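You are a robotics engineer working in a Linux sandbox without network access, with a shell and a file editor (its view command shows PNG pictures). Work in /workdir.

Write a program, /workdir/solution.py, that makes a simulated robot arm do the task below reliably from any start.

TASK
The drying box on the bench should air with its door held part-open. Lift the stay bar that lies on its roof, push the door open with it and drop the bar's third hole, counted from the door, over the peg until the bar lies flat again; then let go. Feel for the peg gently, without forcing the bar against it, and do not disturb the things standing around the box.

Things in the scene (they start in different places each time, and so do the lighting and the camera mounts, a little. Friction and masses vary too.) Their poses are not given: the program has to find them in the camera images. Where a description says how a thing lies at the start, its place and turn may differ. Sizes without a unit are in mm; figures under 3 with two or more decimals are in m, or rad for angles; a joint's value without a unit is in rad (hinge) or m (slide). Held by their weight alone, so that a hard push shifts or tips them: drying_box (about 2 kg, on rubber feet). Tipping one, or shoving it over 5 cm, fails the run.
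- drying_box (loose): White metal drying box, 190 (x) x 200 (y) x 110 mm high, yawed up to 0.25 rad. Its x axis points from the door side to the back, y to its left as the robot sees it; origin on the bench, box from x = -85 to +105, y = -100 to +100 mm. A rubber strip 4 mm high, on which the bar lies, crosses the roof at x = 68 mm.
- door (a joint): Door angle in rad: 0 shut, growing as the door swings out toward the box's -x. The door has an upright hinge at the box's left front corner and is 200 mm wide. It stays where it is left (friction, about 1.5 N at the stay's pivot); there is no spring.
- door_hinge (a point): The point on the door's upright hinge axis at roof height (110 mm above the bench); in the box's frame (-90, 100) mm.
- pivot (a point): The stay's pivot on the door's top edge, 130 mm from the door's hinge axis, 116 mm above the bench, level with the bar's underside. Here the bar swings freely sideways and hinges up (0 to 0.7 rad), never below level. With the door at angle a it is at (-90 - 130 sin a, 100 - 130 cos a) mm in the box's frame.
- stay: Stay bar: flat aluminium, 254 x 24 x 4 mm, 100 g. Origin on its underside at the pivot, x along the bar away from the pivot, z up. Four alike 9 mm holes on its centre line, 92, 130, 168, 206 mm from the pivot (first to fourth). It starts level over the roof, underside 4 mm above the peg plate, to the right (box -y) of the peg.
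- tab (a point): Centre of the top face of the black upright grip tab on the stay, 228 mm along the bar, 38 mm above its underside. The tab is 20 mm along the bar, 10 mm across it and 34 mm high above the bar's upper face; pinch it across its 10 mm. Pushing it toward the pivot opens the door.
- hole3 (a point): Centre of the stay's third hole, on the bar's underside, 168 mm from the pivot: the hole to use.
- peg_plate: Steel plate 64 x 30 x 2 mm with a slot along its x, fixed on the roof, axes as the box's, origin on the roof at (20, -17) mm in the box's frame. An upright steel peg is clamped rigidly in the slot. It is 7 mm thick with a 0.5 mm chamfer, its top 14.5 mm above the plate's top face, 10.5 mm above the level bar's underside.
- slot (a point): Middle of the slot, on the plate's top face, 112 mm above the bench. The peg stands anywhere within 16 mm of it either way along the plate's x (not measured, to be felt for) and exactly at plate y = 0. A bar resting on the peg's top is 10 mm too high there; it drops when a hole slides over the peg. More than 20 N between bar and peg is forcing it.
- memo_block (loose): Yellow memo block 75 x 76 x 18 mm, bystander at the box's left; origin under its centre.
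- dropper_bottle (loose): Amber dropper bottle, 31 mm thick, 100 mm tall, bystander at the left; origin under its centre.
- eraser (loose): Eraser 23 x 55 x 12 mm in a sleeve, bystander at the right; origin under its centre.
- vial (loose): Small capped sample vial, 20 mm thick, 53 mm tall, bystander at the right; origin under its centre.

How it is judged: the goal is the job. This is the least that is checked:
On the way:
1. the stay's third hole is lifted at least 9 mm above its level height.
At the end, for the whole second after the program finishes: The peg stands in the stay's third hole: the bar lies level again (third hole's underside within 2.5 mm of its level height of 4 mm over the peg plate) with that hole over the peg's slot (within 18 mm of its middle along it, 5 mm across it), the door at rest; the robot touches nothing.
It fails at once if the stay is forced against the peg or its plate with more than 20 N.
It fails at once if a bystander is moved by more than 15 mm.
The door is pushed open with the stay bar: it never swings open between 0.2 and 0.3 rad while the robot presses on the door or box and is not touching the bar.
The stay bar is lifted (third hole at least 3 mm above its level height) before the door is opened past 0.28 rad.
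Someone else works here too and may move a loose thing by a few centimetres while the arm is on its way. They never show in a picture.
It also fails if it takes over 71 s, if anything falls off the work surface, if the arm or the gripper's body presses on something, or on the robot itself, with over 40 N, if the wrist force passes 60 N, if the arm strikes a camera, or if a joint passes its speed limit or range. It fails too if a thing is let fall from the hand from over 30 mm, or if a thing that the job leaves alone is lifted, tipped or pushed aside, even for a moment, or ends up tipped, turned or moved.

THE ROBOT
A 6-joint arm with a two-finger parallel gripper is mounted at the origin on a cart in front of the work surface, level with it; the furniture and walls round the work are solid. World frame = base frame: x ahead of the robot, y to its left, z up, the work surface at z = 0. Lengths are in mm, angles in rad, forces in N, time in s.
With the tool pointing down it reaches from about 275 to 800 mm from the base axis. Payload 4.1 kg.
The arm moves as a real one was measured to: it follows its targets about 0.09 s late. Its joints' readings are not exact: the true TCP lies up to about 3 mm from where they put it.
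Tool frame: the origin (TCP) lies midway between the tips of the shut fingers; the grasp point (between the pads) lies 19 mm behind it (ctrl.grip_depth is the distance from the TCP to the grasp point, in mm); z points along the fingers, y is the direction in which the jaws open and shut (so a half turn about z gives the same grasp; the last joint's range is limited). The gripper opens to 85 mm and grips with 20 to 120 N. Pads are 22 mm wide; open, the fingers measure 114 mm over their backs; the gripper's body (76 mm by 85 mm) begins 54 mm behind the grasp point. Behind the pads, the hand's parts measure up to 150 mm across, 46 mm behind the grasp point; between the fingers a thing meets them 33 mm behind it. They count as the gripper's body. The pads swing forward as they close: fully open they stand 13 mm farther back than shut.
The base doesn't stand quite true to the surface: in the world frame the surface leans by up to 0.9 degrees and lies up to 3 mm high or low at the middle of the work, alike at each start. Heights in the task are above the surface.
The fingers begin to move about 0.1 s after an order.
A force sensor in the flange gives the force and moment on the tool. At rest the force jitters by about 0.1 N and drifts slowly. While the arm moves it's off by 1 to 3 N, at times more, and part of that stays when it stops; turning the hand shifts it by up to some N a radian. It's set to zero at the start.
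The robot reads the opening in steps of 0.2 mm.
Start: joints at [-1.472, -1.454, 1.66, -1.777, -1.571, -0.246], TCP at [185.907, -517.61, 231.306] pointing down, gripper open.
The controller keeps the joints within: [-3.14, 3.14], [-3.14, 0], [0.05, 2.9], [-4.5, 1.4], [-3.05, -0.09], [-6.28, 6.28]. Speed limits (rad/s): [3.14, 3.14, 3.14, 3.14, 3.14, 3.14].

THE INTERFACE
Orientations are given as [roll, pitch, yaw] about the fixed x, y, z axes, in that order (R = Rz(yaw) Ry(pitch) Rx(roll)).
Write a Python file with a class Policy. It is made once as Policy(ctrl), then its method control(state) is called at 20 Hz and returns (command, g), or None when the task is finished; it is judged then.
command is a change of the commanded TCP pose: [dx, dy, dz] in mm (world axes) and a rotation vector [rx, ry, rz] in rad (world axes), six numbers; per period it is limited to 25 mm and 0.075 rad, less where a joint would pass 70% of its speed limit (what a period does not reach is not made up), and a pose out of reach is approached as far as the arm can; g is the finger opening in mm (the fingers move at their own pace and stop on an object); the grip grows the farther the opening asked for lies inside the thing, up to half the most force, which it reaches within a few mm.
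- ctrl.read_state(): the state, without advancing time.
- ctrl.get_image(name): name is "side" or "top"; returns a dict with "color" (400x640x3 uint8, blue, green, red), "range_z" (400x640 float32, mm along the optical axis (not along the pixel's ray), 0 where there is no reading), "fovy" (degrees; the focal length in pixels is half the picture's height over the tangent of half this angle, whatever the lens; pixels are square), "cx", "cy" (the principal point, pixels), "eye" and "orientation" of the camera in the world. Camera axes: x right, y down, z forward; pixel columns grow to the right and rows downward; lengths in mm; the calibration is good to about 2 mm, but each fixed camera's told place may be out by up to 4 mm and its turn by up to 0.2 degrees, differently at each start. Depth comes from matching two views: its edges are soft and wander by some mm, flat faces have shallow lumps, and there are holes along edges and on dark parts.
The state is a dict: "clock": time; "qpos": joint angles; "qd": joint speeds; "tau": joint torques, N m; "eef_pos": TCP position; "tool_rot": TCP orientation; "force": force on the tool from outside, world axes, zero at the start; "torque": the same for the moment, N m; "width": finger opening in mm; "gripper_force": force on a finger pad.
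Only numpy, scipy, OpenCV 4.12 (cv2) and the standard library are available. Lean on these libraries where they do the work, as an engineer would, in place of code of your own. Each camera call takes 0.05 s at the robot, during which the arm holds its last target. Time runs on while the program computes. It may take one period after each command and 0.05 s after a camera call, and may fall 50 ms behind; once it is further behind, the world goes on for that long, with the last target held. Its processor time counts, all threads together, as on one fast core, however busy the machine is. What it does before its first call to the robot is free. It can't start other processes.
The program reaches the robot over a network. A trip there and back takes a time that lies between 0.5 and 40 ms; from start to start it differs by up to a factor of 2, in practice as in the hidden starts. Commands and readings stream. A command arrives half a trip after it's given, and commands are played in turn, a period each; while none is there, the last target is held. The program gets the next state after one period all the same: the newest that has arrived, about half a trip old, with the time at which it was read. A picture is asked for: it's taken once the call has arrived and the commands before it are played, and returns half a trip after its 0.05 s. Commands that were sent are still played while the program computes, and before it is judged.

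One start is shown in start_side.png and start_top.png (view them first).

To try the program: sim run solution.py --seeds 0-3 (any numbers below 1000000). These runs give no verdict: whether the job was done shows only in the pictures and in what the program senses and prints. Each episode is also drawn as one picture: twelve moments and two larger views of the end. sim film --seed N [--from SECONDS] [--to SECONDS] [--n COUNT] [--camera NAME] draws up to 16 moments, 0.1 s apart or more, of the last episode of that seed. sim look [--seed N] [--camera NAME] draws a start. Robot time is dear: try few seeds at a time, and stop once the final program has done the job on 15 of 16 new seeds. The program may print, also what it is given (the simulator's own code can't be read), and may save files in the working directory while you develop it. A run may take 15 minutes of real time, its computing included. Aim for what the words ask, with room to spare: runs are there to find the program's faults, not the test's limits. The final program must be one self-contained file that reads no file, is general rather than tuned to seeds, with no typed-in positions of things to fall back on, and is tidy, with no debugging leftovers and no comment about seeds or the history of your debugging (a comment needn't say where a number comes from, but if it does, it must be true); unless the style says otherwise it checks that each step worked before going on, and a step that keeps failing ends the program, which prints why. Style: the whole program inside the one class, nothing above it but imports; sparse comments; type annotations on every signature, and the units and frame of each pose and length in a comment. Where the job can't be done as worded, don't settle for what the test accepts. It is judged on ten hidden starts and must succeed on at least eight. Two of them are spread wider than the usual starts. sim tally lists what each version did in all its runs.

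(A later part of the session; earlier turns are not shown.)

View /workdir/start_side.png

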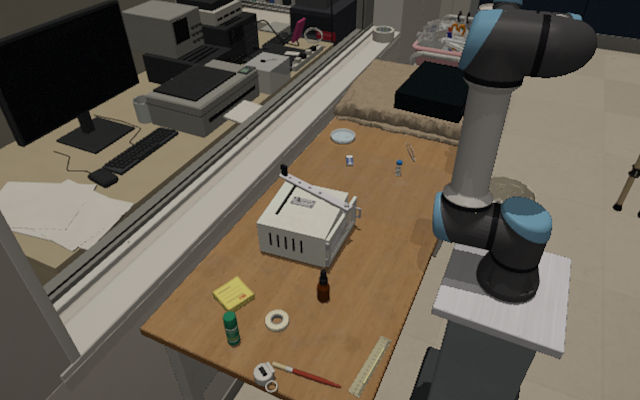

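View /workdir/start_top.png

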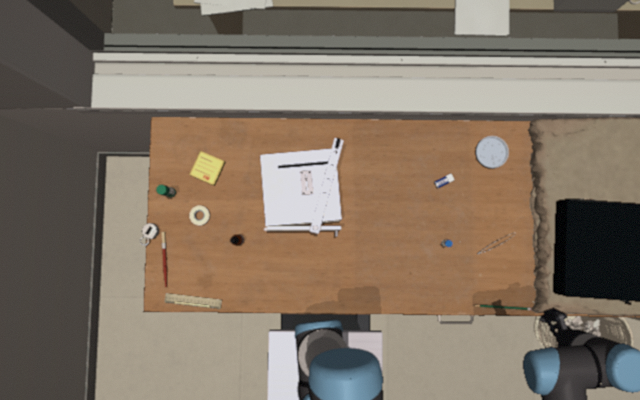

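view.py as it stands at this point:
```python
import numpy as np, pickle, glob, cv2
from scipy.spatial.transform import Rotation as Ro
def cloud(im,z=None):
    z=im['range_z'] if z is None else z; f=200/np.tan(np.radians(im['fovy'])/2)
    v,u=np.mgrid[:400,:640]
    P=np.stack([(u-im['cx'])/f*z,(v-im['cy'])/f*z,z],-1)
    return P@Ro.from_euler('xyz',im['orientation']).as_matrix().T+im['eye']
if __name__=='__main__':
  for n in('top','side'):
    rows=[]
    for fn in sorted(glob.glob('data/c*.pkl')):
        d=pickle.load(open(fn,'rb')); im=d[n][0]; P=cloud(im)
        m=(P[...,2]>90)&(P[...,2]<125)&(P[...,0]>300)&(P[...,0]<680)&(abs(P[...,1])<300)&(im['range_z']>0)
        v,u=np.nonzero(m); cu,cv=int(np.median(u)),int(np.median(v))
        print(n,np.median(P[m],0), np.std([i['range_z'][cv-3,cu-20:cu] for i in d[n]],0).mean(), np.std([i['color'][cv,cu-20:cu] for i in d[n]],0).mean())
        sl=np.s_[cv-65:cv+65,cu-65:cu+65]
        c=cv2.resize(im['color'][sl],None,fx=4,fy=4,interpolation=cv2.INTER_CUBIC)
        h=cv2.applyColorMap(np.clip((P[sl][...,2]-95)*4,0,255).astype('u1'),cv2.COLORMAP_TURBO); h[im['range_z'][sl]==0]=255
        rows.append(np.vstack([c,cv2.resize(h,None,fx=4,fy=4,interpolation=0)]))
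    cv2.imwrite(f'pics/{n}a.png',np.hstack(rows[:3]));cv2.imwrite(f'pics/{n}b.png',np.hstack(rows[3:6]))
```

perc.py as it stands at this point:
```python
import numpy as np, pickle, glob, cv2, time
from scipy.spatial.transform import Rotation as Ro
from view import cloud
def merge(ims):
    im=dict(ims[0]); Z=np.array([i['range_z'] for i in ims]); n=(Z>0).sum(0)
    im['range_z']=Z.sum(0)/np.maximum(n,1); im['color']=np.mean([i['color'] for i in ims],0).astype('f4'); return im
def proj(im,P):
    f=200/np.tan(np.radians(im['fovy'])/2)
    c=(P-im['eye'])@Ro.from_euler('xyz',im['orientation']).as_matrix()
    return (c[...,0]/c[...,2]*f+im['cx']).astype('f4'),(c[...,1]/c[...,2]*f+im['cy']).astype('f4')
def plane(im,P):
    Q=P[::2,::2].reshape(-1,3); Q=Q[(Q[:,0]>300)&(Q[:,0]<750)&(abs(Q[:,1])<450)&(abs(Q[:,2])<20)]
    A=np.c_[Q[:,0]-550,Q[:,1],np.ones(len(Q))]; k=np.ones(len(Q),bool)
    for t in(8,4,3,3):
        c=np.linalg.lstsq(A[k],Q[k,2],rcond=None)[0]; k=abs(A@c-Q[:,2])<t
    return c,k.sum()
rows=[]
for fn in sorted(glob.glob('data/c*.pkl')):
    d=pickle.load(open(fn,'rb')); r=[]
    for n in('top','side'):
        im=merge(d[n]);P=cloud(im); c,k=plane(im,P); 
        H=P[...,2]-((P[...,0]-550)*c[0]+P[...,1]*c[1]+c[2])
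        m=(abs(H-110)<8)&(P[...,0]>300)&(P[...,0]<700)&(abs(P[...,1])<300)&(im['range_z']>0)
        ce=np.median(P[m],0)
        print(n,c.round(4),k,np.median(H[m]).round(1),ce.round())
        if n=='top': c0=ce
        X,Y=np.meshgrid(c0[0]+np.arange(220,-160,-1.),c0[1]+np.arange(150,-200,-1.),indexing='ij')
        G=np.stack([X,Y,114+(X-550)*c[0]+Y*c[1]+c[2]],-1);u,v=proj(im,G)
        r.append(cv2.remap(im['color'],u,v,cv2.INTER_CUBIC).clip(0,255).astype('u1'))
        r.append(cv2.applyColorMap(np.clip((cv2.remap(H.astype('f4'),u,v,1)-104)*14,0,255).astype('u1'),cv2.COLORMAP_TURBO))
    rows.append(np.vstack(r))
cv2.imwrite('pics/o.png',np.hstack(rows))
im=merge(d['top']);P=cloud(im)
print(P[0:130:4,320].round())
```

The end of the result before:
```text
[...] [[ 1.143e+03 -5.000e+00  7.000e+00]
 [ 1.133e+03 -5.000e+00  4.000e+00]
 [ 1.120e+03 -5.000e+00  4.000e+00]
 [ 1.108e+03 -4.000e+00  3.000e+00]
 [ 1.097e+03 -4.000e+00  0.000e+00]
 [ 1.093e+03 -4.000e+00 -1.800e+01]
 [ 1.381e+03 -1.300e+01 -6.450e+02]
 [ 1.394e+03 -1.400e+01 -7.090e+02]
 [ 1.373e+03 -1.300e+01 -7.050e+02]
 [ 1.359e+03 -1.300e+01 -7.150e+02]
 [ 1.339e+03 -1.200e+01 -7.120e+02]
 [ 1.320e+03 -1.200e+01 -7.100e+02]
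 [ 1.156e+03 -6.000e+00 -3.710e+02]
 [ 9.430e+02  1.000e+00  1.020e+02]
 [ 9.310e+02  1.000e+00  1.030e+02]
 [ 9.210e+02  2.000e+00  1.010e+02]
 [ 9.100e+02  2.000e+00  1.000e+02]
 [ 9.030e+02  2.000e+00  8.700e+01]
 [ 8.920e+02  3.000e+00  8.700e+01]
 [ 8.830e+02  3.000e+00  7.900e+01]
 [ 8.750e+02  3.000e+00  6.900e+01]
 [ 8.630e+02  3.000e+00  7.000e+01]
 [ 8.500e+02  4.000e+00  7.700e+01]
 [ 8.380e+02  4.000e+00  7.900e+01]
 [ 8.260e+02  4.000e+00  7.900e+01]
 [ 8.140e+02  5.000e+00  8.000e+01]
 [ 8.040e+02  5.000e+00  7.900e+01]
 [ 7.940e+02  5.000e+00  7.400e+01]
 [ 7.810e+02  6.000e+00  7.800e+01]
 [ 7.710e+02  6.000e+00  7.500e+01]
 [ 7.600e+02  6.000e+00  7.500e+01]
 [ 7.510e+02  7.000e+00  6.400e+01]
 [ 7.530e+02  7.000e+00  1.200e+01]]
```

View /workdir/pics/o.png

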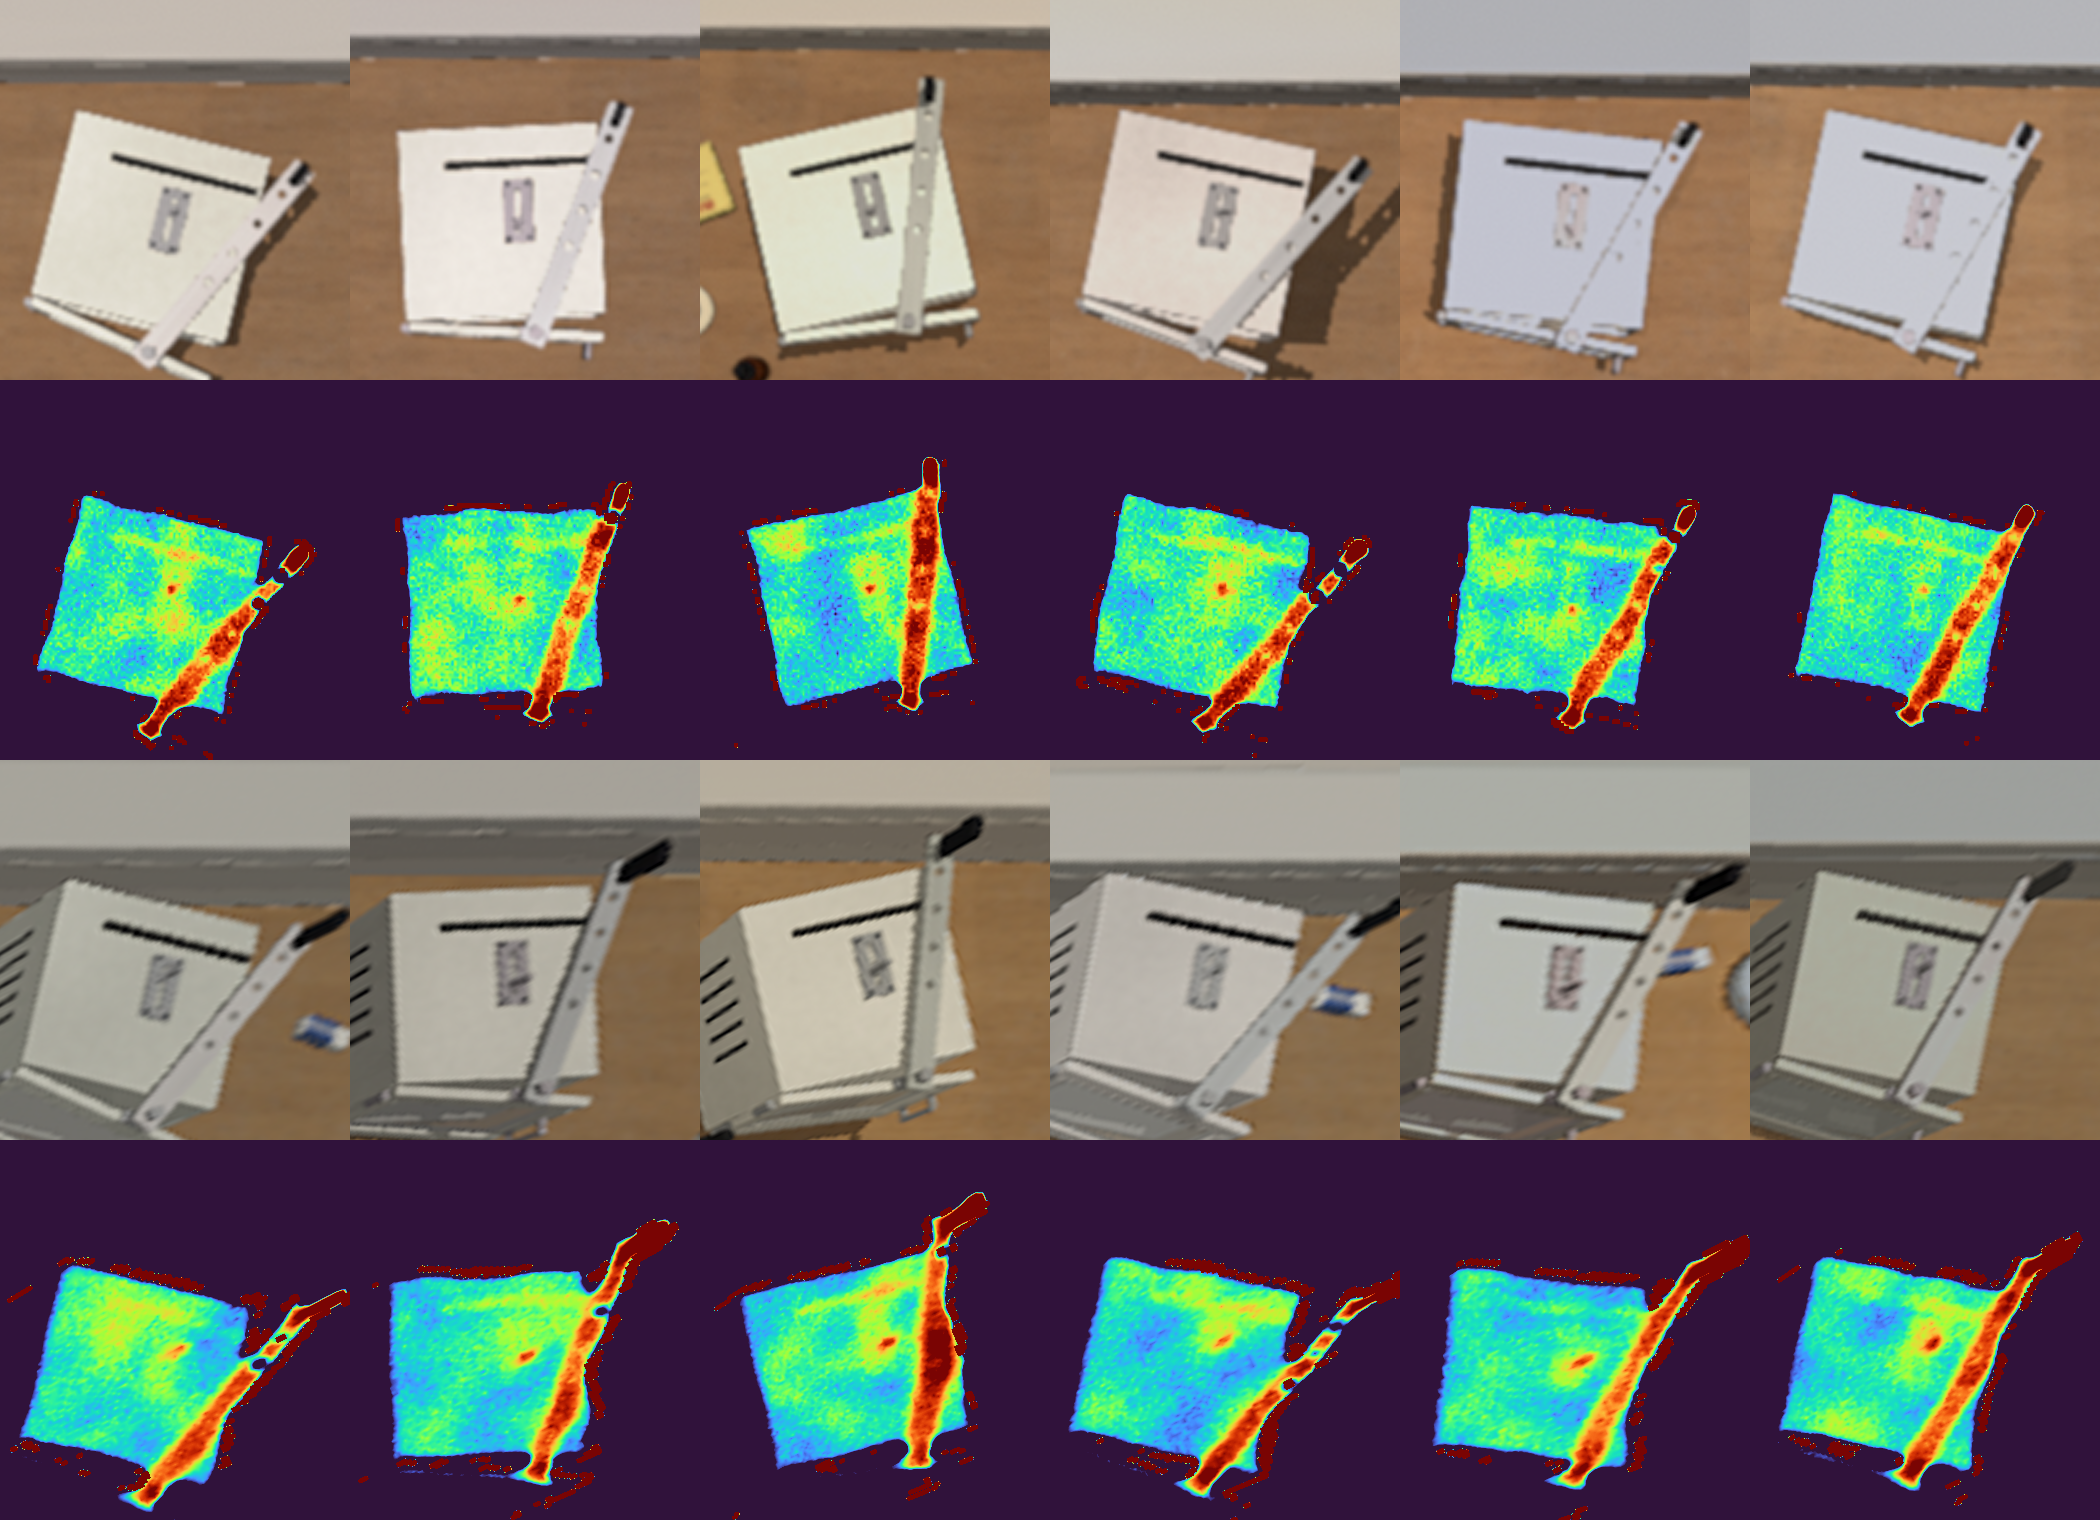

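```bash
cd /workdir; cat > solution.py <<'E'
from collections.abc import Generator
from typing import Any

import cv2
import numpy as np
from scipy import ndimage
from scipy.spatial.transform import Rotation


class Policy:
    """Props the drying box's door open by hooking the stay's third hole over the peg.

    Lengths are in mm, angles in rad, forces in N, times in s. Poses are 4x4 matrices, in the
    world frame unless said otherwise. A "spot" is a place of the third hole: x and y in the
    box frame, and its lift above the level height.
    """

    Steps = Generator[tuple[np.ndarray, float], None, Any]

    class Failure(Exception):
        """A step did not work."""

    PERIOD = 0.05

    # Box frame, mm.
    HINGE = np.array([-90.0, 100.0])
    SLOT = np.array([20.0, -17.0])
    STRIP_END = np.array([68.0, 58.0])  # left end of the rubber strip
    ROOF_Z = 110.0
    STRIP_Z = 112.0
    BAR_Z = 116.0
    PEG_TOP_Z = 126.5
    DOOR_ARM = 130.0
    SLOT_REACH = 16.0

    # Bar frame, mm.
    HOLE_X = 168.0
    TAB_X = 228.0
    TAB_MID_Z = 21.0

    def __init__(self, ctrl: Any) -> None:
        self.ctrl = ctrl

    # Geometry

    @staticmethod
    def _pose(position: Any, rpy: Any) -> np.ndarray:
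        pose = np.eye(4)
        pose[:3, :3] = Rotation.from_euler("xyz", rpy).as_matrix()
        pose[:3, 3] = position
        return pose

    @staticmethod
    def _apply(pose: np.ndarray, x: Any, y: Any, z: Any) -> np.ndarray:
        return np.stack(np.broadcast_arrays(x, y, z), -1) @ pose[:3, :3].T + pose[:3, 3]

    def _pivot(self, door: Any) -> np.ndarray:
        """Pivot (x, y) in the box frame, mm, at a door angle in rad."""
        return self.HINGE - self.DOOR_ARM * np.stack([np.sin(door), np.cos(door)], -1)

    def _door_angle(self, point: np.ndarray, reach: float) -> float:
        """Door angle that puts the pivot `reach` mm from `point` (x, y in the box frame, mm)."""
        dx, dy = point - self.HINGE
        span = np.hypot(dx, dy)
        cosine = (span**2 + self.DOOR_ARM**2 - reach**2) / (2 * span * self.DOOR_ARM)
        return float(np.arccos(np.clip(cosine, -1, 1)) - np.arctan2(dx, -dy))

    # Vision

    def _capture(self, camera: str, frames: int) -> dict[str, Any]:
        """Averages some frames; adds the bench pose and each pixel's height over the bench, mm."""
        images = [self.ctrl.get_image(camera) for _ in range(frames)]
        first = images[0]
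        ranges = np.array([image["range_z"] for image in images])
        readings = (ranges > 0).sum(0)
        depth = ranges.sum(0) / np.maximum(readings, 1)
        focal = depth.shape[0] / 2 / np.tan(np.radians(first["fovy"]) / 2)
        pose = self._pose(first["eye"], first["orientation"])
        rows, cols = np.indices(depth.shape)
        points = self._apply(pose, (cols - first["cx"]) / focal * depth, (rows - first["cy"]) / focal * depth, depth)

        sample = points[::2, ::2].reshape(-1, 3)
        sample = sample[(sample[:, 0] > 250) & (np.hypot(sample[:, 0], sample[:, 1]) < 850) & (abs(sample[:, 2]) < 20)]
        if len(sample) < 500:
            raise self.Failure(f"the {camera} camera does not see the bench")
        design = np.c_[sample[:, :2], np.ones(len(sample))]
        inliers = np.ones(len(sample), bool)
        for tolerance in (8, 4, 3, 3):
            plane = np.linalg.lstsq(design[inliers], sample[inliers, 2], rcond=None)[0]
            inliers = abs(design @ plane - sample[:, 2]) < tolerance
        bench = self._pose([0, 0, plane[2]], [plane[1], -plane[0], 0])
        height = (points - bench[:3, 3]) @ bench[:3, 2]
        nearest = ndimage.distance_transform_edt(readings == 0, return_distances=False, return_indices=True)
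        grey = np.mean([cv2.cvtColor(image["color"], cv2.COLOR_BGR2GRAY) for image in images], 0)
        return {
            "grey": grey.astype(np.float32),
            "height": height[tuple(nearest)].astype(np.float32),
            "bench": bench,
            "pose": pose,
            "focal": focal,
            "centre": (first["cx"], first["cy"]),
        }

    @staticmethod
    def _sample(view: dict[str, Any], layer: str, points: np.ndarray) -> np.ndarray:
        """Reads an image layer where world points (mm) appear."""
        local = (points - view["pose"][:3, 3]) @ view["pose"][:3, :3]
        pixels = local[..., :2] / local[..., 2:] * view["focal"] + view["centre"]
        return ndimage.map_coordinates(view[layer], [pixels[..., 1], pixels[..., 0]], order=1)

    def _largest_blob(self, mask: np.ndarray, least: float, what: str) -> np.ndarray:
        labels, _ = ndimage.label(mask, np.ones((3, 3)))
        sizes = np.bincount(labels.ravel(), minlength=2)[1:]
        if sizes.max() < least:
            raise self.Failure(f"{what} is not in the picture")
        return labels == sizes.argmax() + 1

    def _find_box(self, view: dict[str, Any]) -> np.ndarray:
        """Box pose, from the black strip on its roof."""
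        cell = 2.0
        x, y = np.mgrid[300:850:cell, -450:450:cell]  # bench frame, mm
        grid = self._apply(view["bench"], x, y, self.STRIP_Z)
        level = (abs(self._sample(view, "height", grid) - self.STRIP_Z) < 9).astype(np.uint8)
        level = cv2.morphologyEx(level, cv2.MORPH_CLOSE, np.ones((5, 5)))
        level = cv2.morphologyEx(level, cv2.MORPH_OPEN, np.ones((21, 21)))
        roof = self._largest_blob(level, 20000 / cell**2, "the box's roof")
        grey = self._sample(view, "grey", grid)
        dark = grey < 0.5 * cv2.morphologyEx(grey, cv2.MORPH_CLOSE, np.ones((9, 9)))
        strip = self._largest_blob(dark & ndimage.binary_erosion(roof, iterations=4), 250 / cell**2, "the roof's strip")
        points = np.c_[x[strip], y[strip]]
        yaw = -np.arctan(np.polyfit(points[:, 1], points[:, 0], 1)[0])
        box = view["bench"] @ self._pose([*points[points[:, 1].argmax()], 0], [0, 0, yaw])
        box = box @ self._pose([*-self.STRIP_END, 0], [0, 0, 0])

        across, along = np.arange(-10, 10.1, 0.5), np.arange(-115, 15.1, 0.5)  # from the strip's end, mm
        for _ in range(3):
            grid = self._apply(box, self.STRIP_END[0] + across[:, None], self.STRIP_END[1] + along, self.STRIP_Z)
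            grey = self._sample(view, "grey", grid)
            shade = 1 - grey / np.maximum(np.percentile(grey, 80, axis=0), 1)
            body = along < -8
            weight = np.clip(shade[:, body] - 0.25, 1e-6, None)
            slope, offset = np.polyfit(along[body], across @ weight / weight.sum(0), 1, w=weight.sum(0))
            profile = shade[abs(across) < 3].mean(0)
            full = np.median(profile[body])
            end = -8 + 0.5 * np.clip(profile[~body] / max(full, 0.1), 0, 1).sum()
            box = box @ self._pose([*self.STRIP_END + (offset, end), 0], [0, 0, -np.arctan(slope)])
            box = box @ self._pose([*-self.STRIP_END, 0], [0, 0, 0])
        x, y = np.mgrid[-75:96:10, -90:91:10]
        heights = self._sample(view, "height", self._apply(box, x, y, self.ROOF_Z))
        if full < 0.3 or np.mean(abs(heights - self.STRIP_Z) < 12) < 0.8:
            raise self.Failure("what the camera sees does not fit the box")
        return box

    def _find_hole(self, view: dict[str, Any], box: np.ndarray) -> np.ndarray:
        """Third hole of the level bar, (x, y) in the box frame, mm, from the raised bar and its black tab."""
        door, swing = (axis.ravel() for axis in np.mgrid[-0.02:0.7:0.02, -1.0:0.3:0.012])
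        pivots, headings = self._pivot(door), np.c_[np.cos(swing), np.sin(swing)]
        line = pivots[:, None] + np.linspace(0, self.TAB_X, 20)[:, None] * headings[:, None]
        heights = self._sample(view, "height", self._apply(box, line[..., 0], line[..., 1], self.BAR_Z + 4))
        tab_z = self.BAR_Z + self.TAB_MID_Z
        tabs = self._apply(box, *line[:, -1].T, tab_z)
        white = float(self._sample(view, "grey", self._apply(box, *np.mgrid[-60:60:10, 20:80:10], self.ROOF_Z)).mean())
        score = np.clip((heights - self.ROOF_Z) / 8, 0, 1).mean(1) - self._sample(view, "grey", tabs) / white
        score += np.clip((self._sample(view, "height", tabs) - self.BAR_Z - 4) / 20, 0, 1)
        best = score.argmax()

        along, across = np.mgrid[-20:20.1:0.5, -11:11.1:0.5]  # bar frame from the tab, mm
        tab, heading = line[best, -1], headings[best]
        for _ in range(3):
            patch = tab + along[..., None] * heading + across[..., None] * (-heading[1], heading[0])
            grey = self._sample(view, "grey", self._apply(box, patch[..., 0], patch[..., 1], tab_z))
            black = np.percentile(grey, 5)
            blob = self._largest_blob(grey < min(black + 0.17 * white, 0.5 * white), 400, "the stay's tab")
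            tab = patch[blob].mean(0)
            pivot = self._pivot(self._door_angle(tab, self.TAB_X))
            heading = (tab - pivot) / self.TAB_X
        self.dbg = (score[best], blob.sum() / 4, black / white, door[best], swing[best], self._door_angle(tab, self.TAB_X), np.arctan2(heading[1], heading[0]))
        return pivot + self.HOLE_X * heading

    def _peg_evidence(self, view: dict[str, Any], box: np.ndarray, places: np.ndarray) -> np.ndarray:
        """How far the depth image bulges, mm, at each place (x in the box frame, mm) along the slot."""
        height = view["height"]
        view["bulge"] = cv2.GaussianBlur(height, (0, 0), 1.0) - cv2.GaussianBlur(height, (0, 0), 3.0)
        grid = self._apply(box, places[:, None], self.SLOT[1], np.linspace(self.BAR_Z + 2, self.PEG_TOP_Z - 2, 4))
        return self._sample(view, "bulge", grid).mean(1)
E
cat > tp.py <<'E'
import numpy as np,pickle,glob,cv2,time,sys
from solution import Policy
np.set_printoptions(precision=2,suppress=True,linewidth=200)
class C:
    def __init__(s,d): s.d=d;s.i=0
    def get_image(s,n): s.i+=1; return s.d[n][s.i%len(s.d[n])]
    def read_state(s): return s.d['st']
rows=[]
for fn in sorted(glob.glob('data/c*.pkl')):
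    d=pickle.load(open(fn,'rb')); p=Policy(C(d)); r=[]
    for n in('top','side'):
        t=time.time();v=p._capture(n,4);t1=time.time(); b=p._find_box(v);t2=time.time()
        pl=np.arange(0,40.1,.5);e=p._peg_evidence(v,b,pl)
        def edge(x,y,ax):
            g=p._sample(v,'grey',p._apply(b,x,y,110.)).mean(ax); 
            dg=abs(np.gradient(g));k=dg.argmax();w=np.clip(dg-.3*dg.max(),0,None);return (w@np.arange(len(g))/w.sum())*.25-8
        X,Y=np.mgrid[-50:80:2,92:108:.25]; le=edge(X,Y,0)
        X,Y=np.mgrid[97:113:.25,-40:80:2]; be=edge(X,Y,1)
        print(n,b[:3,3],'yaw %.4f'%np.arctan2(b[1,0],b[0,0]),'peg',pl[e.argmax()],e.max().round(2),'left %.2f back %.2f'%(le,be),'t %.3f %.3f'%(t1-t,t2-t1))
        if n=='top':
            h=p._find_hole(v,b); print('   hole',h,np.array(p.dbg))
        X,Y=np.mgrid[170:-130:-1.,120:-180:-1.]
        g=cv2.cvtColor(p._sample(v,'grey',p._apply(b,X,Y,112.)).astype('u1'),cv2.COLOR_GRAY2BGR)
        f=lambda x,y:(int(round(120-y)),int(round(170-x)))
        cv2.rectangle(g,f(105,100),f(-85,-100),(0,0,255));cv2.rectangle(g,f(52,-2),f(-12,-32),(0,0,255));cv2.circle(g,f(*h),4,(0,255,0));cv2.circle(g,f(pl[e.argmax()],-17),4,(255,0,0))
        cv2.circle(g,f(*p._pivot(p._door_angle(h,168))),4,(0,255,0))
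        r.append(g)
    rows.append(np.vstack(r))
cv2.imwrite('pics/o.png',cv2.resize(np.vstack([np.hstack(rows[:3]),np.hstack(rows[3:6])]),None,fx=1.5,fy=1.5))
E
python3 tp.py
```

View /workdir/pics/o.png

```text
top [575.02 -13.69  -0.07] yaw -0.2436 peg 30.5 2.27 left 3.43 back 0.19 t 0.030 0.020
   hole [  37.45 -100.96] [  1.77 156.5    0.15   0.2   -0.45   0.18  -0.45]
side [568.5   -7.91  -3.8 ] yaw -0.2412 peg 31.5 3.35 left 3.58 back -0.36 t 0.022 0.019
top [553.27  -5.36  -0.02] yaw 0.0415 peg 11.0 3.23 left 3.14 back 0.38 t 0.022 0.017
   hole [ 53.44 -93.46] [  1.71 166.     0.22   0.14  -0.39   0.09  -0.39]
side [553.    -2.5    3.27] yaw 0.0409 peg 9.5 4.14 left 3.37 back 0.16 t 0.019 0.018
top [545.99 163.93  -1.99] yaw 0.2233 peg 15.0 2.58 left 2.96 back 0.14 t 0.017 0.017
   hole [ 56.48 -78.91] [  1.9  172.75   0.12   0.06  -0.3    0.11  -0.3 ]
side [546.83 159.57  -0.23] yaw 0.2228 peg 14.5 3.84 left 1.95 back 0.18 t 0.017 0.017
top [600.64  -1.39   2.43] yaw -0.2049 peg 26.5 3.74 left 3.53 back -0.17 t 0.024 0.016
   hole [  35.79 -111.18] [  1.77 176.75   0.12   0.14  -0.52   0.16  -0.52]
side [601.42   6.03  -1.19] yaw -0.2014 peg 30.0 3.37 left 4.41 back -0.47 t 0.018 0.017
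top [586.53 -83.09   0.09] yaw -0.1101 peg 5.0 3.56 left 2.97 back -0.25 t 0.017 0.016
   hole [ 52.53 -94.01] [  1.75 168.     0.18   0.14  -0.39   0.1   -0.39]
side [586.41 -79.88   3.44] yaw -0.1079 peg 10.5 3.69 left 3.57 back -0.39 t 0.017 0.017
top [575.62  94.75  -3.11] yaw -0.2131 peg 26.0 2.72 left 2.86 back -0.49 t 0.017 0.016
   hole [ 58.35 -79.38] [  1.83 143.5    0.15   0.14  -0.29   0.09  -0.3 ]
side [577.3   98.64   0.03] yaw -0.2069 peg 27.5 4.13 left 3.20 back -0.58 t 0.015 0.016
```

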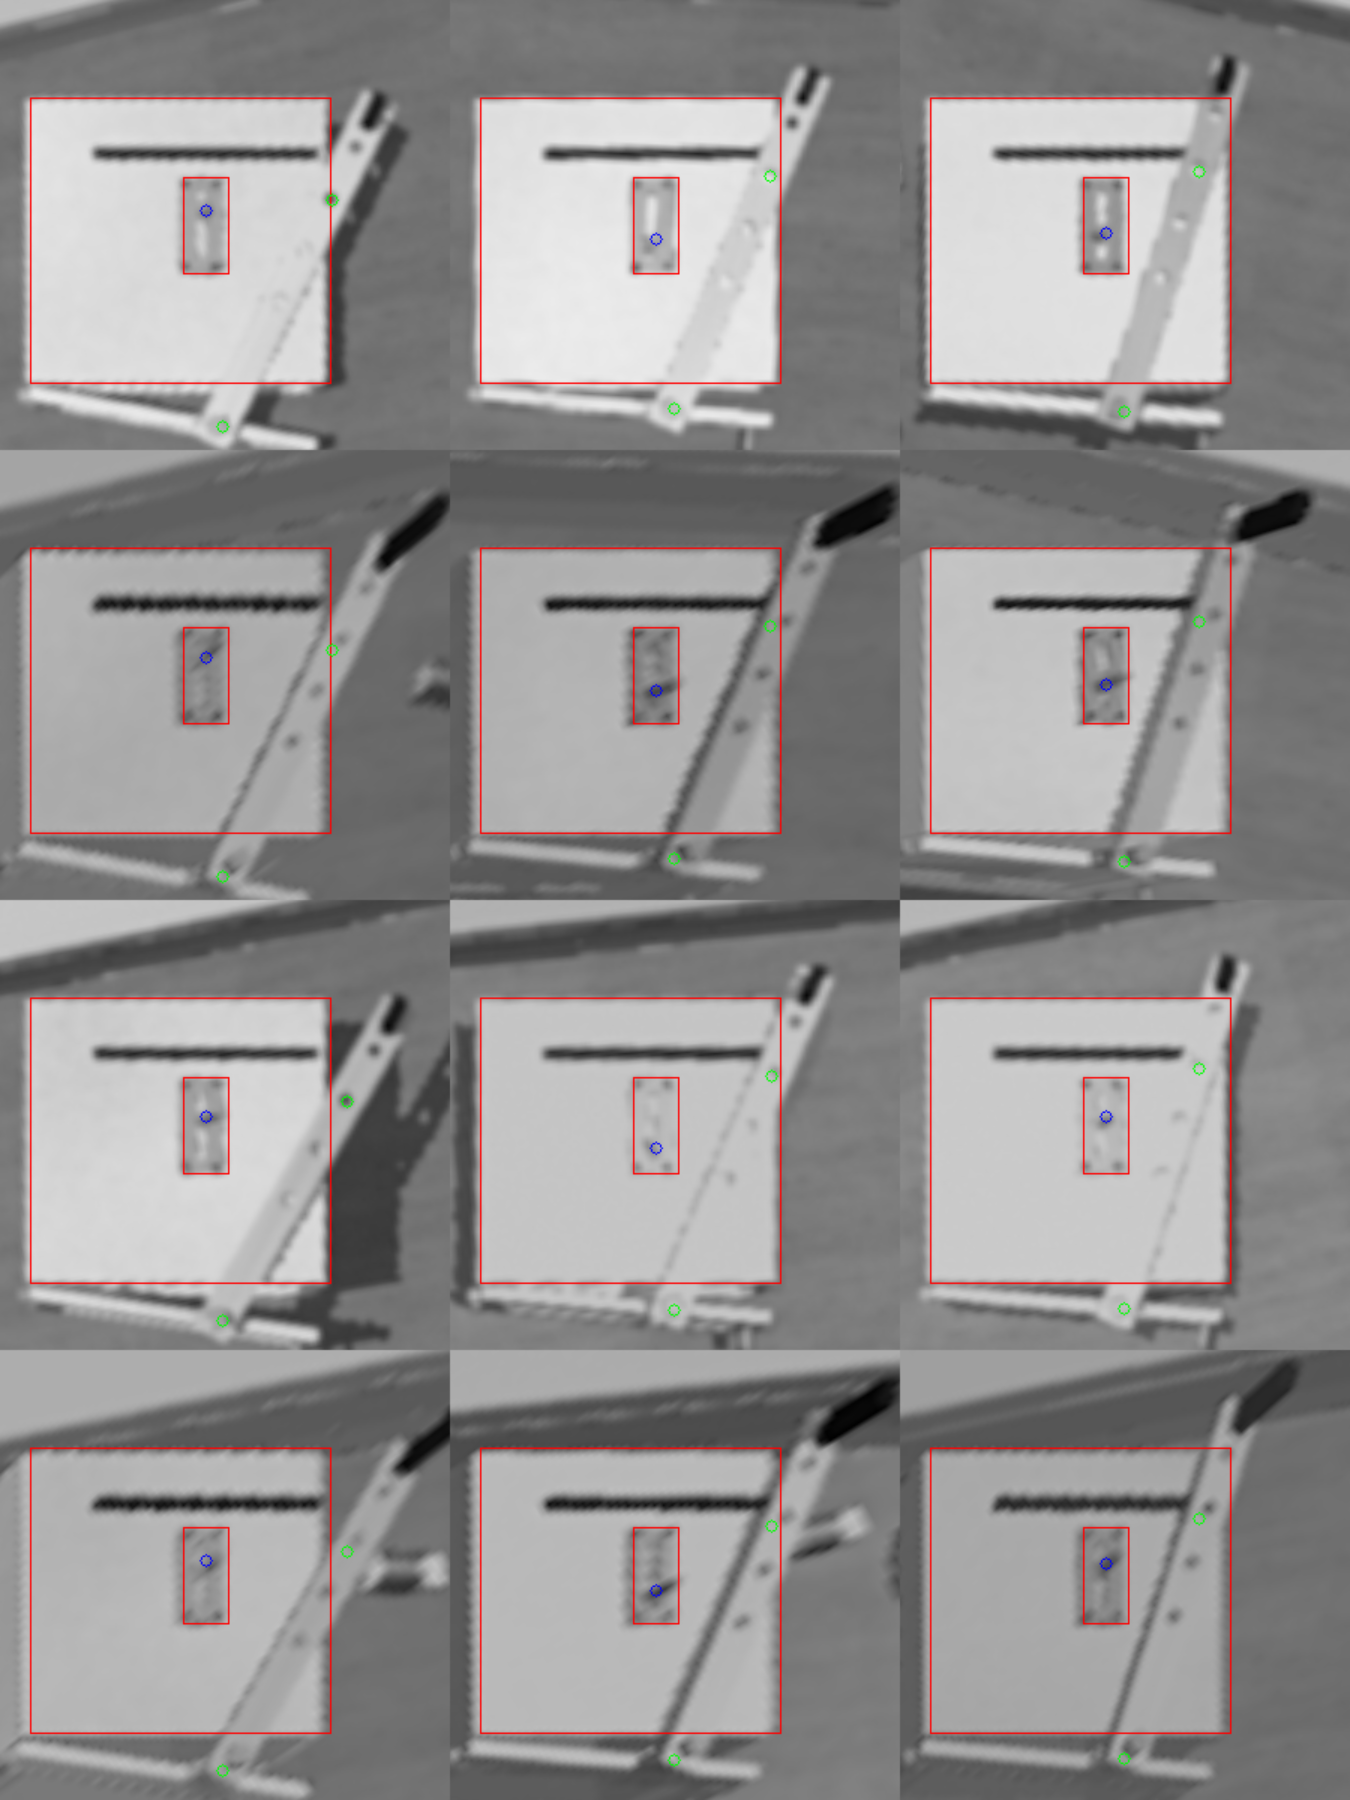

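```bash
cd /workdir; python3 - <<'E'
s=open('solution.py').read()
s=s.replace("[68.0, 58.0]","[68.0, 55.0]")
s='\n'.join(l for l in s.split('\n') if 'self.dbg' not in l)
s=s.replace('''    def __init__(self, ctrl: Any) -> None:
        self.ctrl = ctrl
''','''    GRIP_Z = 14.0  # fingertips over the bar's underside
    EDGE_TO_PEG = 15.5  # bar's centre line to the peg's axis when they touch side by side

    # Lifts of the third hole, mm.
    CLEAR_LIFT = 17.0
    PEG_LIFT = 10.5
    BESIDE_LIFT = 4.5

    OPEN_WIDTH = 44.0
    GRIP_WIDTH = 6.0

    def __init__(self, ctrl: Any) -> None:
        self.ctrl = ctrl
        self.state = ctrl.read_state()
        self.target = self._hand()  # commanded TCP pose
        self.opening = self.OPEN_WIDTH
        self.box = np.eye(4)
        self.grasp = np.eye(4)  # TCP pose in the bar frame
        self.spot = np.zeros(3)  # commanded spot
        self.steps = self._run()

    def control(self, state: dict[str, Any]) -> tuple[np.ndarray, float] | None:
        self.state = state
        return next(self.steps, None)
''')
s=s.replace('''    # Vision
''','''    def _bar(self, spot: np.ndarray) -> np.ndarray:
        """Bar pose that has the third hole at `spot`."""
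        tilt = np.arcsin(spot[2] / self.HOLE_X)
        pivot = self._pivot(self._door_angle(spot[:2], self.HOLE_X * np.cos(tilt)))
        dx, dy = spot[:2] - pivot
        return self.box @ self._pose([*pivot, self.BAR_Z], [0, -tilt, np.arctan2(dy, dx)])

    def _hand(self) -> np.ndarray:
        return self._pose(self.state["eef_pos"], self.state["tool_rot"])

    def _felt_spot(self) -> np.ndarray:
        """Where the joint readings put the third hole of the gripped bar."""
        hole = np.linalg.solve(self.box, self._hand() @ np.linalg.solve(self.grasp, [self.HOLE_X, 0, 0, 1]))
        return hole[:3] - (0, 0, self.BAR_Z)

    def _force(self) -> np.ndarray:
        """Force on the tool in box axes, N."""
        return np.asarray(self.state["force"]) @ self.box[:3, :3]

    # Vision
''')
s+='''
    def _survey(self) -> tuple[np.ndarray, float, np.ndarray]:
        """Sets the box pose. Returns the hole's spot, the peg's likely x in the box frame (mm)
        and the box pose as the side camera alone has it."""
        top, side = self._capture("top", 8), self._capture("side", 6)
        top_box, side_box = self._find_box(top), self._find_box(side)
        if self._box_shift(top_box, side_box) > 20:
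            raise self.Failure("the two cameras disagree about the box")
        self.box = top_box.copy()
        self.box[:3, 3] = (top_box[:3, 3] + side_box[:3, 3]) / 2
        places = self.SLOT[0] + np.arange(-self.SLOT_REACH, self.SLOT_REACH + 0.1, 0.5)
        evidence = self._peg_evidence(top, top_box, places) + self._peg_evidence(side, side_box, places)
        return np.append(self._find_hole(top, top_box), 0), float(places[evidence.argmax()]), side_box

    def _box_shift(self, first: np.ndarray, second: np.ndarray) -> float:
        """Largest level distance, mm, between the roof's corners in two box poses."""
        corners = ([-85, -85, 105, 105], [-100, 100, -100, 100], self.ROOF_Z)
        return float(np.hypot(*(self._apply(first, *corners) - self._apply(second, *corners))[:, :2].T).max())

    # Motion

    def _send(self, pose: np.ndarray) -> Steps:
        turn = Rotation.from_matrix(pose[:3, :3] @ self.target[:3, :3].T).as_rotvec()
        command = np.r_[pose[:3, 3] - self.target[:3, 3], turn]
        self.target = pose
        yield command, self.opening

    def _wait(self, seconds: float) -> Steps:
        """Holds still; returns the mean force, N in box axes, of the last few periods."""
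        forces = []
        for _ in range(round(seconds / self.PERIOD)):
            yield from self._send(self.target)
            forces.append(self._force())
        return np.mean(forces[-3:], 0)

    def _ramp(self, seconds: float) -> np.ndarray:
        t = np.linspace(0, 1, max(int(seconds / self.PERIOD), 4) + 1)[1:]
        return t**3 * (10 - 15 * t + 6 * t**2)

    def _travel(self, goal: np.ndarray, speed: float, limit: float) -> Steps:
        """Moves the empty hand straight to `goal` at a mean `speed` in mm/s; stops at `limit` N."""
        start, rest = self.target, self._force()
        shift = goal[:3, 3] - start[:3, 3]
        turn = Rotation.from_matrix(goal[:3, :3] @ start[:3, :3].T).as_rotvec()
        for share in self._ramp(max(np.linalg.norm(shift) / speed, np.linalg.norm(turn) / 0.6, 0.5)):
            pose = np.eye(4)
            pose[:3, :3] = Rotation.from_rotvec(share * turn).as_matrix() @ start[:3, :3]
            pose[:3, 3] = start[:3, 3] + share * shift
            yield from self._send(pose)
            if np.linalg.norm(self._force() - rest) > limit:
                raise self.Failure("the hand ran into something")

    def _place(self, spot: np.ndarray) -> Steps:
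        self.spot = np.array(spot, float)
        yield from self._send(self._bar(self.spot) @ self.grasp)

    def _carry(self, goal: Any, speed: float) -> Steps:
        """Moves the third hole straight to the spot `goal` at a mean `speed` in mm/s."""
        start, rest = self.spot, self._force()
        for share in self._ramp(max(np.linalg.norm(goal - start) / speed, 0.4)):
            yield from self._place(start + share * (goal - start))
            if np.linalg.norm(self._force() - rest) > 12:
                raise self.Failure("the bar is stuck")

    def _touch(self, direction: np.ndarray, reach: float, speed: float) -> Steps:
        """Creeps up to `reach` mm along `direction` (box axes); returns the spot of contact, or None."""
        rest = yield from self._wait(0.35)
        for _ in range(int(reach / speed / self.PERIOD)):
            yield from self._place(self.spot + direction * speed * self.PERIOD)
            if (rest - self._force()) @ direction > 3.5:
                return self._felt_spot()
        return None

    # The job

    def _run(self) -> Steps:
        self.mark('survey')
        spot, peg_x, side_box = self._survey()
        print(spot,peg_x,self.box[:3,3])
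        self.grasp = self._pose([self.TAB_X, 0, self.GRIP_Z], [np.pi, 0, 0])
        bar = self._bar(spot)
        grip = bar @ self.grasp
        yield from self._wait(0.1)
        self.mark('travel')
        yield from self._travel(self._pose([0,0,60],[0,0,0]) @ grip, 200, 25)
        yield from self._wait(0.3)
        print('shift',self._box_shift(side_box,self._find_box(self._capture('side',2))), self._hand()[:3,3]-self.target[:3,3])
        self.mark('descend')
        yield from self._travel(grip, 50, 10)
        yield from self._wait(0.3)
        print('shift',self._box_shift(side_box,self._find_box(self._capture('side',2))), self._hand()[:3,3]-self.target[:3,3])
        self.mark('grip')
        self.opening = self.GRIP_WIDTH
        yield from self._wait(1.2)
        self.spot = spot
        self.mark('lift')
        yield from self._carry(spot + (0, 0, self.CLEAR_LIFT), 20)
        ys=[]
        for sgn in (1,-1):
            self.mark('push')
            yield from self._carry(np.array([peg_x, self.SLOT[1] - sgn*25.5, self.CLEAR_LIFT]), 30)
            self.mark('lower')
            yield from self._carry(np.array([*self.spot[:2], self.BESIDE_LIFT]), 15)
            self.mark('touch')
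            c = yield from self._touch(np.array([0, sgn, 0.]), 20, 3)
            yield from self._wait(0.5)
            print('contact',c); ys.append(c[1])
            self.mark('back')
            yield from self._carry(c - (0, sgn*3, 0), 10)
            yield from self._carry(np.array([*self.spot[:2], self.CLEAR_LIFT]), 20)
        self.mark('over')
        yield from self._carry(np.array([peg_x + 7, np.mean(ys), self.CLEAR_LIFT]), 30)
        self.mark('down')
        c = yield from self._touch(np.array([0, 0, -1.]), 12, 3)
        print('top',c)
        yield from self._wait(0.5)
        self.mark('slide')
        rest=self._force()
        for i in range(90):
            yield from self._place(self.spot + (-0.15,0,0))
            if abs(self._force()[0]-rest[0])>7: break
        yield from self._wait(0.5)
        self.mark('end')
'''
open('solution.py','w').write(s)
E
cat > wrap.txt <<'E'

import pickle as _pk, time as _tm, os as _os
np.set_printoptions(precision=2,suppress=True,linewidth=200)
_Base=Policy
class _C:
    def __init__(s,c): s.c=c; s.ims=[]
    def read_state(s): return s.c.read_state()
    def get_image(s,n):
        i=s.c.get_image(n); s.ims.append((n,i)); return i
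class Policy(_Base):
    def __init__(s,ctrl):
        s.log=[];s.phase='';s.cc=_C(ctrl);super().__init__(s.cc)
    def mark(s,p): s.phase=p
    def _stack(s):
        g=s.steps;n=[]
        while g is not None and hasattr(g,'gi_code'): n.append(g.gi_code.co_name); g=g.gi_yieldfrom
        return '/'.join(x.strip('_') for x in n[1:-1])
    def control(s,st):
        try: r=super().control(st)
        except Exception:
            import traceback; traceback.print_exc(); r=None
        s.log.append(dict(st=st,phase=s.phase or s._stack(),spot=s.spot.copy(),felt=s._felt_spot(),f=s._force(),m=np.asarray(st['torque'])@s.box[:3,:3],err=s._hand()[:3,3]-s.target[:3,3]))
        if r is None:
            fn='logs/%.0f_%.0f.pkl'%(_tm.time()%1e5,s.box[1,3]); print(fn,'box',s.box[:3,3]); _pk.dump(dict(log=s.log,ims=s.cc.ims),open(fn,'wb'))
        return r
E
cat > plot.py <<'E'
import pickle,sys,numpy as np,cv2
L=pickle.load(open(sys.argv[1],'rb'))['log']
t0,t1=(float(x) for x in sys.argv[2:4]) if len(sys.argv)>3 else (0,1e9)
L=[l for l in L if t0<=l['st']['clock']<=t1]
t=np.array([l['st']['clock'] for l in L]);W=1800;Hh=260
P=[('force',np.array([l['f'] for l in L])),('moment',np.array([l['m'] for l in L])),('felt-spot',np.clip(np.array([l['felt']-l['spot'] for l in L]),-1.5,1.5)),('spot',np.clip(np.array([l['spot'] for l in L]),-50,50)),('grip',np.array([[l['st']['width'],l['st']['gripper_force']] for l in L]))]
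im=np.full((Hh*len(P),W,3),255,'u1');X=60+(t-t[0])/(t[-1]-t[0])*(W-70)
for k,(n,a) in enumerate(P):
    lo,hi=a.min(),a.max();Y=lambda v:(k+1)*Hh-12-(v-lo)/(hi-lo+1e-9)*(Hh-30)
    st=10**np.floor(np.log10((hi-lo+1e-6)/2)); st*=2 if (hi-lo)/st>10 else 1
    for g in np.arange(np.ceil(lo/st),hi/st)*st: cv2.line(im,(60,int(Y(g))),(W,int(Y(g))),(220,)*3);cv2.putText(im,'%g'%round(g,4),(5,int(Y(g))+4),0,.4,(0,0,0))
    for j in range(a.shape[1]): cv2.polylines(im,[np.c_[X,Y(a[:,j])].astype('i4')],0,[(0,0,255),(0,160,0),(255,0,0)][j],1,16)
    cv2.putText(im,n,(65,k*Hh+14),0,.5,(0,0,0))
c=0
for i in range(1,len(L)):
    if L[i]['phase']!=L[i-1]['phase']: c+=1;cv2.line(im,(int(X[i]),0),(int(X[i]),len(im)),(200,)*3);cv2.putText(im,L[i]['phase'].split('/')[-1]+' %.1f'%t[i],(int(X[i]),4*Hh+30+14*(c%12)),0,.4,(0,0,0))
cv2.imwrite('pics/plot.png',im)
E
mkdir -p logs; cat solution.py wrap.txt > dev.py; sim run dev.py --seeds 0-1
```

```text
seed 0: ran (34.12 s, 0.05 s of it while the program computed)
  peaks (forces smoothed over 0.04 s; joint_speed as a share of its limit): {'wrist_N': 6.47, 'joint_speed': 0.23}
  printed:
    [  37.67 -103.2     0.  ] 32.0 [572.48  -7.97  -2.  ]
    shift 0.11715439714786682 [ 0.01 -0.02  0.01]
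    shift 0.3565496443590669 [ 0.01 -0.01  0.02]
    contact [ 32.1  -33.21   4.52]
    contact [32.01 -3.36  4.47]
    top [ 38.97 -18.49  12.03]
    logs/14121_-8.pkl box [572.48  -7.97  -2.  ]
seed 1: ran (35.03 s, 0.05 s of it while the program computed)
  peaks (forces smoothed over 0.04 s; joint_speed as a share of its limit): {'wrist_N': 6.39, 'joint_speed': 0.26}
  printed:
    [ 56.8  -81.18   0.  ] 15.0 [545.76 164.61  -1.23]
    shift 0.49434689445595675 [-0.01  0.    0.01]
    shift 0.7135422540780921 [-0.    0.01  0.01]
    contact [ 15.08 -33.06   4.55]
    contact [15.01 -3.47  4.48]
    top [ 22.01 -18.45  11.85]
    logs/14122_165.pkl box [545.76 164.61  -1.23]
seed 0 drawn, picture: /workdir/pics/film_8_0.png
seed 1 drawn, picture: /workdir/pics/film_8_1.png
2 run
```

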